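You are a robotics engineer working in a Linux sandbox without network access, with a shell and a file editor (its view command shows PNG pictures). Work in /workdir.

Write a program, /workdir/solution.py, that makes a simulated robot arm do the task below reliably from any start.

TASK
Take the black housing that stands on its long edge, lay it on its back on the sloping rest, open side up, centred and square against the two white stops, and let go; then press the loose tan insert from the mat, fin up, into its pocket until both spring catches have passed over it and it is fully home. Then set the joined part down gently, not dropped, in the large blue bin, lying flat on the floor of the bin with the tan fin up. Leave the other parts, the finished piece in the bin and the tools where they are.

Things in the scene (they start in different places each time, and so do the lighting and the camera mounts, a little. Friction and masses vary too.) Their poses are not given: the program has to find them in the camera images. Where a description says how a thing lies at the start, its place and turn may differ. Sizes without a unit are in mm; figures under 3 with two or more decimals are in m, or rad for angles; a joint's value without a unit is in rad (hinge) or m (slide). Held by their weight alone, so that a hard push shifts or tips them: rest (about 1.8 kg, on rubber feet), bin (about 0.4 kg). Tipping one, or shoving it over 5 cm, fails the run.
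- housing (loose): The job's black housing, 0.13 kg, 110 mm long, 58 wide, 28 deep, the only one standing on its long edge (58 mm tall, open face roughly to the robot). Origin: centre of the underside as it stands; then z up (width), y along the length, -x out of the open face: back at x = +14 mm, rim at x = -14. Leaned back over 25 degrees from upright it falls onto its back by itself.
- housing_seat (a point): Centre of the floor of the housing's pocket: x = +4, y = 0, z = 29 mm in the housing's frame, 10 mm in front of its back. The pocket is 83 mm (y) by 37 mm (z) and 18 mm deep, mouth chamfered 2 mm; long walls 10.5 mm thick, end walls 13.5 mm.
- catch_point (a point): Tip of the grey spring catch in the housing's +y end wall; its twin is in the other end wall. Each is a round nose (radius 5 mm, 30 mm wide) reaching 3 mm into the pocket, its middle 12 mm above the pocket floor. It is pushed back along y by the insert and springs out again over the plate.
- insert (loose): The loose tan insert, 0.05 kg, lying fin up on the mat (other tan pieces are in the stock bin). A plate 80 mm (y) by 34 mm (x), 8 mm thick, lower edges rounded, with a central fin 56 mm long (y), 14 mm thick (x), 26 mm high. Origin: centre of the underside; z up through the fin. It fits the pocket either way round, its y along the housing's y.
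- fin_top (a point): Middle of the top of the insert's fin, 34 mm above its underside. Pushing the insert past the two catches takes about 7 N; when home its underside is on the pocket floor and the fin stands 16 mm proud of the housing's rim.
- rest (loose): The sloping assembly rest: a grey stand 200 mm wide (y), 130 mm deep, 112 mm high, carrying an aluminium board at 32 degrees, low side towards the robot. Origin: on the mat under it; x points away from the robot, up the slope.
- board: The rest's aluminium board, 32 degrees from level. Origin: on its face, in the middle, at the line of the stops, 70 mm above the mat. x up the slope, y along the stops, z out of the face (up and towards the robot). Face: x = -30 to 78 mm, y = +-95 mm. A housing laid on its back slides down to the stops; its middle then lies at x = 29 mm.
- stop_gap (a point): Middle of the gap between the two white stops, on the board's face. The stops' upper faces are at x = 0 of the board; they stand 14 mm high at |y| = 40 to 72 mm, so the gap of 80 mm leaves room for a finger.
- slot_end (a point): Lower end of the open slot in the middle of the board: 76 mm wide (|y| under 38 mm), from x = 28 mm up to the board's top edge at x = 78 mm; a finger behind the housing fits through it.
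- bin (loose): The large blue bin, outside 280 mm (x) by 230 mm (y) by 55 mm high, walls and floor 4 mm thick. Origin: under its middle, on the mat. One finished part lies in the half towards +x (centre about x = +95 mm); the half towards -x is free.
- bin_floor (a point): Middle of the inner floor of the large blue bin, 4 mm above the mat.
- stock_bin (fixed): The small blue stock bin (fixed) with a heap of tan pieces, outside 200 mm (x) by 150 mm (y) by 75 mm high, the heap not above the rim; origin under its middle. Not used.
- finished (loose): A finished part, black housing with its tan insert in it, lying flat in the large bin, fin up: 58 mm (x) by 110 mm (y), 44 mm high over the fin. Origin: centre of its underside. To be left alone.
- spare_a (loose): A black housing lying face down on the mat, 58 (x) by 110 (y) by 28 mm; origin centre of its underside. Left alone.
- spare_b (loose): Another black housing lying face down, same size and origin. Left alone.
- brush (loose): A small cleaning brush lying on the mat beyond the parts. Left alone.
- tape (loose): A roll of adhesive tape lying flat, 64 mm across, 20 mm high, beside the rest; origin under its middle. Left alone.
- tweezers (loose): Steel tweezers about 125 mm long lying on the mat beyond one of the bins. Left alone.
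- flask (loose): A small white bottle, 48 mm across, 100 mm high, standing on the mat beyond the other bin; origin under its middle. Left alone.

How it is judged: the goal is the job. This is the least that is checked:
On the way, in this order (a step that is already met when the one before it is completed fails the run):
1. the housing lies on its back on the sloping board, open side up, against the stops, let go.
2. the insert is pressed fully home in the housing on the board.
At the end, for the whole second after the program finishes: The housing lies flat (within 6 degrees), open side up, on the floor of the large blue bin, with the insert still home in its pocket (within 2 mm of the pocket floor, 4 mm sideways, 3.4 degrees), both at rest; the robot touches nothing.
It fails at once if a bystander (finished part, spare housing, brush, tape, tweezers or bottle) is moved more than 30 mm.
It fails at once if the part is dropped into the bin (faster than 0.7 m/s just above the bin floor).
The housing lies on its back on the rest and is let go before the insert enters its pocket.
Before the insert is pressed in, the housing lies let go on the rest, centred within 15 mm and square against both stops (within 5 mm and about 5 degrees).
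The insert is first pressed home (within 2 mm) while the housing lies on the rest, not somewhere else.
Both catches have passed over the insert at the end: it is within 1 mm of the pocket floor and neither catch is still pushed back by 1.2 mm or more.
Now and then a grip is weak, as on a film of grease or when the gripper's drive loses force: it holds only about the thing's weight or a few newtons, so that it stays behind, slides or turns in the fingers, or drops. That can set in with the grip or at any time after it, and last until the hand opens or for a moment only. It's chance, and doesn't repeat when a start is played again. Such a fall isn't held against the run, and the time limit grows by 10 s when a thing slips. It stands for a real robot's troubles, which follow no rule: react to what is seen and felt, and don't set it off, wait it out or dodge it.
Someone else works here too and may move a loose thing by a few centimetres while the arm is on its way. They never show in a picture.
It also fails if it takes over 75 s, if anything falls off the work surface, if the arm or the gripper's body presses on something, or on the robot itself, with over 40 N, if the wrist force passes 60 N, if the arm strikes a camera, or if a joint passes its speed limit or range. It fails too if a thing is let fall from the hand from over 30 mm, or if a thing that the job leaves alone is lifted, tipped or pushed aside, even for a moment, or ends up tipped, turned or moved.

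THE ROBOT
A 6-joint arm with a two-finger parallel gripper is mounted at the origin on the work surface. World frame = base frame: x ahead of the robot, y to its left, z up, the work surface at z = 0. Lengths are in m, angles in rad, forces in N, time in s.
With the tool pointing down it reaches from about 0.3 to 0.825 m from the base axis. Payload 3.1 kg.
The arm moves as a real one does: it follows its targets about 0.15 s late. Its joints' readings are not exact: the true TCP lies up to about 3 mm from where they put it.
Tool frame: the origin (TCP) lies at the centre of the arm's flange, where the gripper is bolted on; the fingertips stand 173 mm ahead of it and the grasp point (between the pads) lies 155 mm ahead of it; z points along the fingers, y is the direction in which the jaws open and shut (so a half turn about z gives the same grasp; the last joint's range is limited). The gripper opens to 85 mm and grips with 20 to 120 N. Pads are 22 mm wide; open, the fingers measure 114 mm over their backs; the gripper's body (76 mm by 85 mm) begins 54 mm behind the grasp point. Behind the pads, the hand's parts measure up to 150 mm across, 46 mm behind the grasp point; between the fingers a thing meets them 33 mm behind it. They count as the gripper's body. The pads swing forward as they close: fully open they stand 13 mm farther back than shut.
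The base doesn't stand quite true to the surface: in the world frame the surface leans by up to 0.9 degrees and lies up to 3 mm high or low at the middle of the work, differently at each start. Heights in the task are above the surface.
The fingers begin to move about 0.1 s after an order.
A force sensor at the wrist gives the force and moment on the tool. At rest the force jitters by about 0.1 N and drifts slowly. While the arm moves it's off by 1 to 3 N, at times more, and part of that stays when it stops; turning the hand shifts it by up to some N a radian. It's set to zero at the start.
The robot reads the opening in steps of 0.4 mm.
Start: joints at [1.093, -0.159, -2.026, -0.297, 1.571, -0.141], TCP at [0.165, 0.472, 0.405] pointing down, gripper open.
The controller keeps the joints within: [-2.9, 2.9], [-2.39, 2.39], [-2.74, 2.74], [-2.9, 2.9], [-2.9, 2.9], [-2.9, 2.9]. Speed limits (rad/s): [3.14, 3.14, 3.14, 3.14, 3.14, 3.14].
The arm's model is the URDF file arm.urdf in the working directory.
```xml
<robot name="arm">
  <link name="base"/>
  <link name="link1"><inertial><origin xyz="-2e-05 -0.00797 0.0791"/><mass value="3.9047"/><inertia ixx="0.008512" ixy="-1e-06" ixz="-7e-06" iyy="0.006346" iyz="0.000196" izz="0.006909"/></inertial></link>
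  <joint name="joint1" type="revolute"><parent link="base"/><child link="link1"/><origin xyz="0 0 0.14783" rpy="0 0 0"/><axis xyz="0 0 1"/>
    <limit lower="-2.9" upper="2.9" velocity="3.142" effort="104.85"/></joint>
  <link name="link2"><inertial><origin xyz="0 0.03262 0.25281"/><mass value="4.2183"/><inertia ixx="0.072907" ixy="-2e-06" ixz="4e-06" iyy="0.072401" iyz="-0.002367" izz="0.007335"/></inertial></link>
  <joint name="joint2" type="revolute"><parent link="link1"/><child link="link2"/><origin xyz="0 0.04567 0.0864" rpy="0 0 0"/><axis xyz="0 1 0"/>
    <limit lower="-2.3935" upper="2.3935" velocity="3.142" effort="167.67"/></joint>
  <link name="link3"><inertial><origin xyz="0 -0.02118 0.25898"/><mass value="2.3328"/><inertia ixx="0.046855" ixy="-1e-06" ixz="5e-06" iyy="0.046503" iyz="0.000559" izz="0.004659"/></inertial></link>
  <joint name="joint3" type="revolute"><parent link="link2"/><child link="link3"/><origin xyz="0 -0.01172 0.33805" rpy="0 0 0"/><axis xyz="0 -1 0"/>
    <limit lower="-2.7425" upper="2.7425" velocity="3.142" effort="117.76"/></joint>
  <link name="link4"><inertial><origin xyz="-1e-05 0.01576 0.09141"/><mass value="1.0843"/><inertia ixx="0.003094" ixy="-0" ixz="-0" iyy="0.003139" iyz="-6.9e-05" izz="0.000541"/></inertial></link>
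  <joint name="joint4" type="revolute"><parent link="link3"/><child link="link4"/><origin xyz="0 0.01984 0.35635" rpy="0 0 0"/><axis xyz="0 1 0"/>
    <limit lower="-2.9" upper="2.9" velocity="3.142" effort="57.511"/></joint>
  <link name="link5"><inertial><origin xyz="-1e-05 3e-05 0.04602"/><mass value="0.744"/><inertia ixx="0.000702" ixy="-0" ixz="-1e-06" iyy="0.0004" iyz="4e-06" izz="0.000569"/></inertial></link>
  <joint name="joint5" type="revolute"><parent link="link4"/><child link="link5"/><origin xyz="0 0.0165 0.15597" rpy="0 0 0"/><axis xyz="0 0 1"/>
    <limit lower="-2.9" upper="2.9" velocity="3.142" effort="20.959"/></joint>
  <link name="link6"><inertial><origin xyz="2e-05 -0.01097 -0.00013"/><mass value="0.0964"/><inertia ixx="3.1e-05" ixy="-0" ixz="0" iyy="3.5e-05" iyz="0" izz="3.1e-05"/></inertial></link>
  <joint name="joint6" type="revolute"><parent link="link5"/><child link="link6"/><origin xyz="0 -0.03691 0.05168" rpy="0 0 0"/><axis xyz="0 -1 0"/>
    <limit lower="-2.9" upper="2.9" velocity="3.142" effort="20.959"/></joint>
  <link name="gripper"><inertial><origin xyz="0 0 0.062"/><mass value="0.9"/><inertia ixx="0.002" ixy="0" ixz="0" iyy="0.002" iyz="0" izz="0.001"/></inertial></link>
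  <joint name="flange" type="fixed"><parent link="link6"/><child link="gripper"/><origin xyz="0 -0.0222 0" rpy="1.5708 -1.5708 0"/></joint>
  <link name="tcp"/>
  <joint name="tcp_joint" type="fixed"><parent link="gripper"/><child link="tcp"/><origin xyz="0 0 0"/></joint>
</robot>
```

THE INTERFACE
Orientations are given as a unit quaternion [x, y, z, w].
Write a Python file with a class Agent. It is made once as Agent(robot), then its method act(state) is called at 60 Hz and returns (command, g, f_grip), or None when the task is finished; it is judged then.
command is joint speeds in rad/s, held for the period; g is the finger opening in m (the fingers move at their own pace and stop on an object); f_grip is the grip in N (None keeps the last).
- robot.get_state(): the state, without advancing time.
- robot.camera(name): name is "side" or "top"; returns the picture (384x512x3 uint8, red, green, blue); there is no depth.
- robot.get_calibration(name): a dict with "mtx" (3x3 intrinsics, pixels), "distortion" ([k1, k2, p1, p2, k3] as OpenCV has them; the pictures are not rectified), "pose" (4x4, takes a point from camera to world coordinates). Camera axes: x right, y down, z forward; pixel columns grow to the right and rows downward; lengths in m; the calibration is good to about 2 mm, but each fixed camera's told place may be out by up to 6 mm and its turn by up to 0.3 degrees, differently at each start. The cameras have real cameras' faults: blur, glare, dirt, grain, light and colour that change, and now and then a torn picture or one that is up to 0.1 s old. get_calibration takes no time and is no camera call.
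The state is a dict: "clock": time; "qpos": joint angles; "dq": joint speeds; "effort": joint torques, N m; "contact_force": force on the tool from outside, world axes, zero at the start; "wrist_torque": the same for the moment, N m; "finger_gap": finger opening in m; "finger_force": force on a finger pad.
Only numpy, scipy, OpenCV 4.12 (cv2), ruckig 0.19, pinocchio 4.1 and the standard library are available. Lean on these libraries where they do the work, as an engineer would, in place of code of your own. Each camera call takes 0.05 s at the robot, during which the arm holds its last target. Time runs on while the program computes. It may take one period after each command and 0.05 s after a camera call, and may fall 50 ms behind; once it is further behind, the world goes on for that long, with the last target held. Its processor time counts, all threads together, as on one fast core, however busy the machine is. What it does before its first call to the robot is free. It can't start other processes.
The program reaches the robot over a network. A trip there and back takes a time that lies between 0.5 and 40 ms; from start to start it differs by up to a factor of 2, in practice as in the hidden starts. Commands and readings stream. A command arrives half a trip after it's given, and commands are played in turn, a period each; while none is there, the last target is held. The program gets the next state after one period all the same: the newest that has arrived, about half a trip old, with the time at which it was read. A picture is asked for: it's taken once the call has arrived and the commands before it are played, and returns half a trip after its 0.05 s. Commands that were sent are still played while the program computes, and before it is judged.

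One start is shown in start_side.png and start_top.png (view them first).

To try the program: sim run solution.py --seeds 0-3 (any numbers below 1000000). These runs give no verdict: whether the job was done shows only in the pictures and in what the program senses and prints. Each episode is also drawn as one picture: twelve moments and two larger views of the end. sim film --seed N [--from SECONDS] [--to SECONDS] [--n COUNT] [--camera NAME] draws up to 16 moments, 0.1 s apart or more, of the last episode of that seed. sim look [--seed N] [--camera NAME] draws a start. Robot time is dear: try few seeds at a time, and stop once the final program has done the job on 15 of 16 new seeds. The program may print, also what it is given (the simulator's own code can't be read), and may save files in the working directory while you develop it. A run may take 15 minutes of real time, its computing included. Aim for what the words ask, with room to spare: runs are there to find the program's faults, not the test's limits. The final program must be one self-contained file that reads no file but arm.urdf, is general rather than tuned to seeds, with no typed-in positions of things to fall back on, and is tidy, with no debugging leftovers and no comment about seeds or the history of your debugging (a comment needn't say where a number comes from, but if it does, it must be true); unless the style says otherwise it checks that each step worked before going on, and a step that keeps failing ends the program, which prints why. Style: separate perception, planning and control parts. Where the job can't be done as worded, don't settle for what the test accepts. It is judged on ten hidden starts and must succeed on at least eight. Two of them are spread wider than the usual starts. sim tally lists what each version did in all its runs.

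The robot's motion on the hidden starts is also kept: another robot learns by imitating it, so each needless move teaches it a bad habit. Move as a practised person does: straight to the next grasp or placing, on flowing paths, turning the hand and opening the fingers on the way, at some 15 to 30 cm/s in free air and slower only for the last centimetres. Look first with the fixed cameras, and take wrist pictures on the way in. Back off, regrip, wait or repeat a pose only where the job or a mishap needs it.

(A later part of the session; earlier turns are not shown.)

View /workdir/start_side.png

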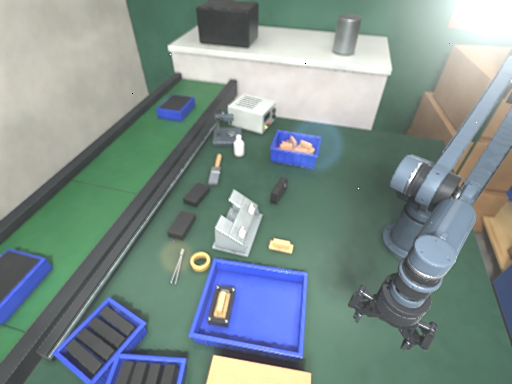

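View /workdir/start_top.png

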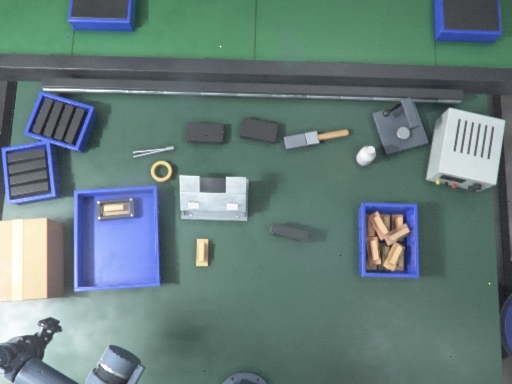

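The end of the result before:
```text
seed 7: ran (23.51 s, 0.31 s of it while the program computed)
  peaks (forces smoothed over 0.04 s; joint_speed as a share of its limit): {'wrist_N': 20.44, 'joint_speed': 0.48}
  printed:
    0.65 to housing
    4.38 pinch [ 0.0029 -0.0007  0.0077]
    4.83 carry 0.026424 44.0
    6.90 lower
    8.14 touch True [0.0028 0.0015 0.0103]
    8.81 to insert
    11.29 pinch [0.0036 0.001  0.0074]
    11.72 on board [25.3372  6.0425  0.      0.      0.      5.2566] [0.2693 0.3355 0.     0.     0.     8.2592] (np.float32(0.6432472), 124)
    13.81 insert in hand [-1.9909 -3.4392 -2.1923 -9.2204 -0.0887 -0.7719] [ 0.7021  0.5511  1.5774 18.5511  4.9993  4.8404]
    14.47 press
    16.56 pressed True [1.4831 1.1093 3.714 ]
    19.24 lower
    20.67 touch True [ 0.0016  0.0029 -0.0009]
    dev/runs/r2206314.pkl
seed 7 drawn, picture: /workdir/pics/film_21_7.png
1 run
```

View /workdir/pics/film_21_7.png

```bash
cd /workdir; python -c "import matplotlib" ; cat > dev/lib.py <<'E'
import glob,pickle,time,sys
exec(''.join(open(f).read() for f in sorted(glob.glob('dev/[a-d]_*.py'))))
np.set_printoptions(precision=3,suppress=True,linewidth=200)
def draw(view,bodies,c,r=45,s=5,others=(),gain=1):
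    c=np.round(view.camera.project(c)).astype(int); c=np.clip(c,r,(512-r,384-r))
    im=np.clip(view.image[c[1]-r:c[1]+r,c[0]-r:c[0]+r,::-1]*max(1,min(3,80/view.mat[1])),0,255).astype(np.uint8)
    im=cv2.resize(im,None,fx=s,fy=s,interpolation=cv2.INTER_CUBIC)
    for k,b in enumerate(bodies):
        p=(view.camera.project(view.outline(b,[o for o in others if o is not b])[0])-c+r+0.5)*s-0.5
        for u in p: cv2.circle(im,tuple(np.round(u).astype(int)),1,[(0,0,255),(0,255,255),(255,255,0)][k%3],-1)
    return im
def body(d): return Body(Shape(*d['corners']),d['tints'],d['support'],d['place'],d['posture'])
def views_of(L,k):
    out=[]
    for n,p,im in zip(('top','side'),k['poses'],k['images']):
        c=Camera(L['cal_'+n]);c.pose=p;v=View(c,[im.astype(np.float32)]);v.image=im.astype(np.float32);out.append(v)
    return out
def plot(series,marks,W=1900,H=230):
    ims=[]
    for name,Y in series:
        Y=np.array(Y,float).reshape(len(Y),-1);im=np.full((H,W,3),255,np.uint8);lo,hi=Y.min(),Y.max()+1e-9
        y0=int(H-5-(0-lo)/(hi-lo)*(H-10));cv2.line(im,(0,y0),(W,y0),(200,200,200))
        for t,m in marks:
            x=int(t/len(Y)*W);cv2.line(im,(x,0),(x,H),(180,180,180));cv2.putText(im,m,(x,H-5),0,0.4,(0,0,0))
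        for k in range(Y.shape[1]):
            cv2.polylines(im,[np.c_[np.arange(len(Y))/len(Y)*W,H-5-(Y[:,k]-lo)/(hi-lo)*(H-10)].astype(np.int32)],False,[(0,0,255),(0,160,0),(255,0,0),(0,0,0),(200,0,200),(0,160,160)][k],1,cv2.LINE_AA)
        cv2.putText(im,f'{name} [{lo:.3f},{hi:.3f}]',(5,15),0,0.5,(0,0,0));cv2.line(im,(0,H-1),(W,H-1),(0,0,0));ims.append(im)
    return np.vstack(ims)
E
cat > dev/pl.py <<'E'
exec(open('dev/lib.py').read())
L=pickle.load(open(sys.argv[1],'rb'));a,b=(int(sys.argv[2]),int(sys.argv[3])) if len(sys.argv)>2 else (0,10**6)
T=L['t'][a:b];K=Kinematics()
g=lambda k:np.array([t[k] for t in T])
P=np.array([apply(K.forward(q),TIP*UP) for q in g('qpos')]);S=np.array([apply(K.forward(q),TIP*UP) for q in g('sent')])
cv2.imwrite('/tmp/p.png',plot([('F',g('contact_force')),('M',g('wrist_torque')),('pos-sent mm',np.clip(P-S,-.015,.015)*1000),('speed',np.c_[np.linalg.norm(np.gradient(P,axis=0),axis=1),np.linalg.norm(np.gradient(S,axis=0),axis=1)].clip(0,.008)*60),('gap',np.c_[g('finger_gap'),g('g')]),('ff',g('finger_force')),('z',P[:,2])],[(t-a,m) for t,m in L['marks'] if a<=t<b]))
print(L['marks'])
E
python dev/pl.py dev/runs/r2206314.pkl
cat > dev/kv.py <<'E'
exec(open('dev/lib.py').read())
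L=pickle.load(open(sys.argv[1],'rb'));rows=[]
for k in L['keep']:
    V=views_of(L,k);h=body(k['held']);O=[body(x) for x in k['B']+k['arm']]
    rows.append(np.vstack([draw(v,[h,O[-4]],h.middle,45,5,O) for v in V]))
cv2.imwrite('/tmp/k.png',np.hstack(rows))
E
python dev/kv.py dev/runs/r2206314.pkl
```

View /tmp/p.png

View /tmp/k.png

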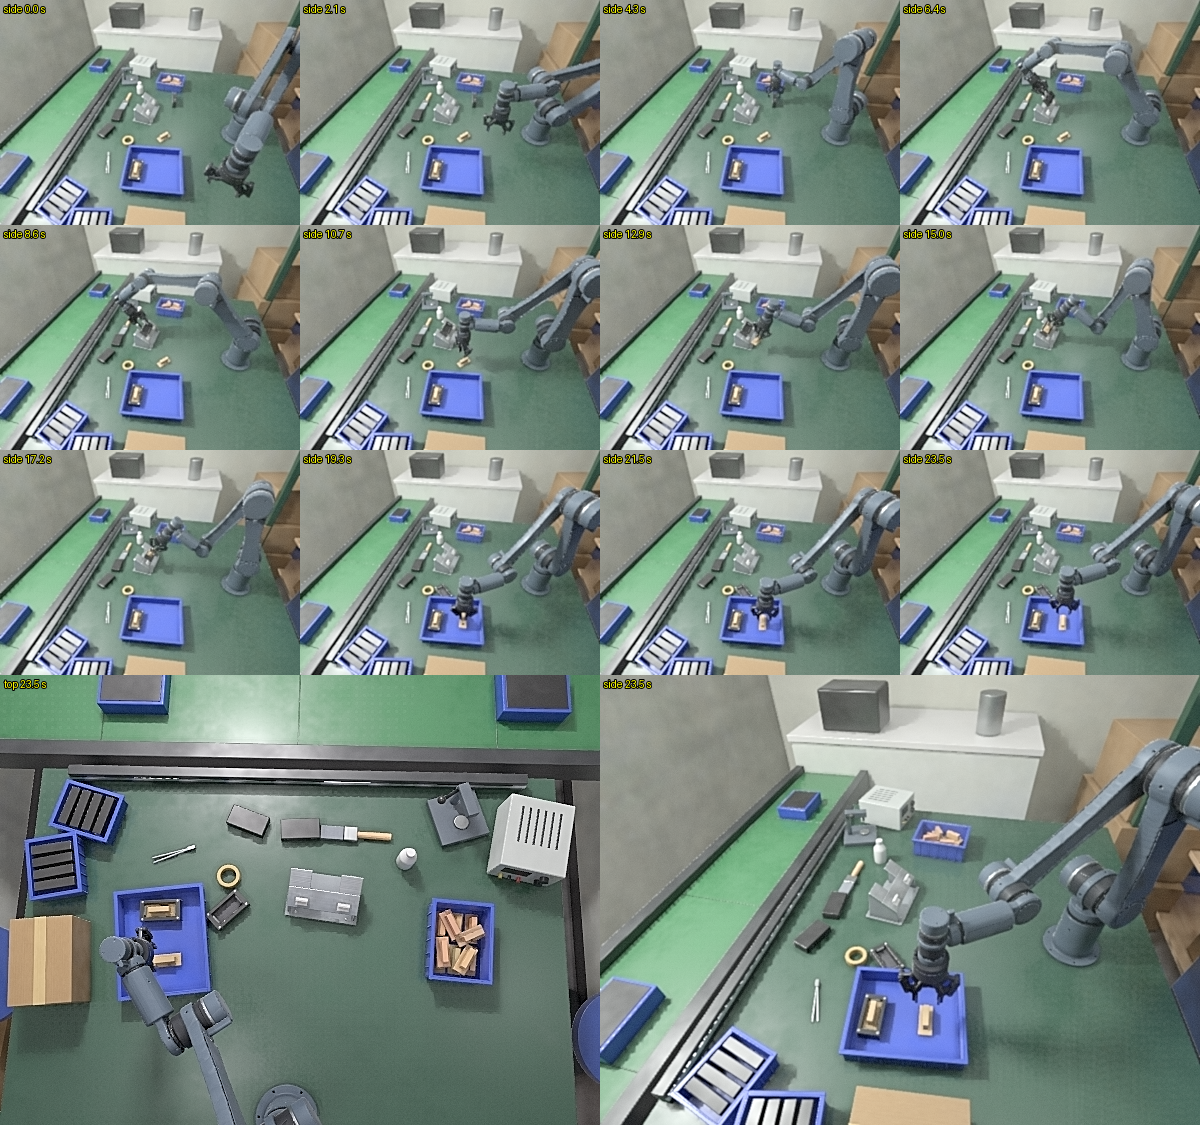

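```text
[(1, 'to housing'), (225, 'pinch'), (252, 'carry'), (376, 'lower'), (438, 'touch'), (478, 'to insert'), (627, 'pinch'), (653, 'on board'), (765, 'insert in hand'), (792, 'press'), (917, 'pressed'), (1078, 'lower'), (1157, 'touch')]
Traceback (most recent call last):
  File "<string>", line 1, in <module>
    import matplotlib
ModuleNotFoundError: No module named 'matplotlib'
```

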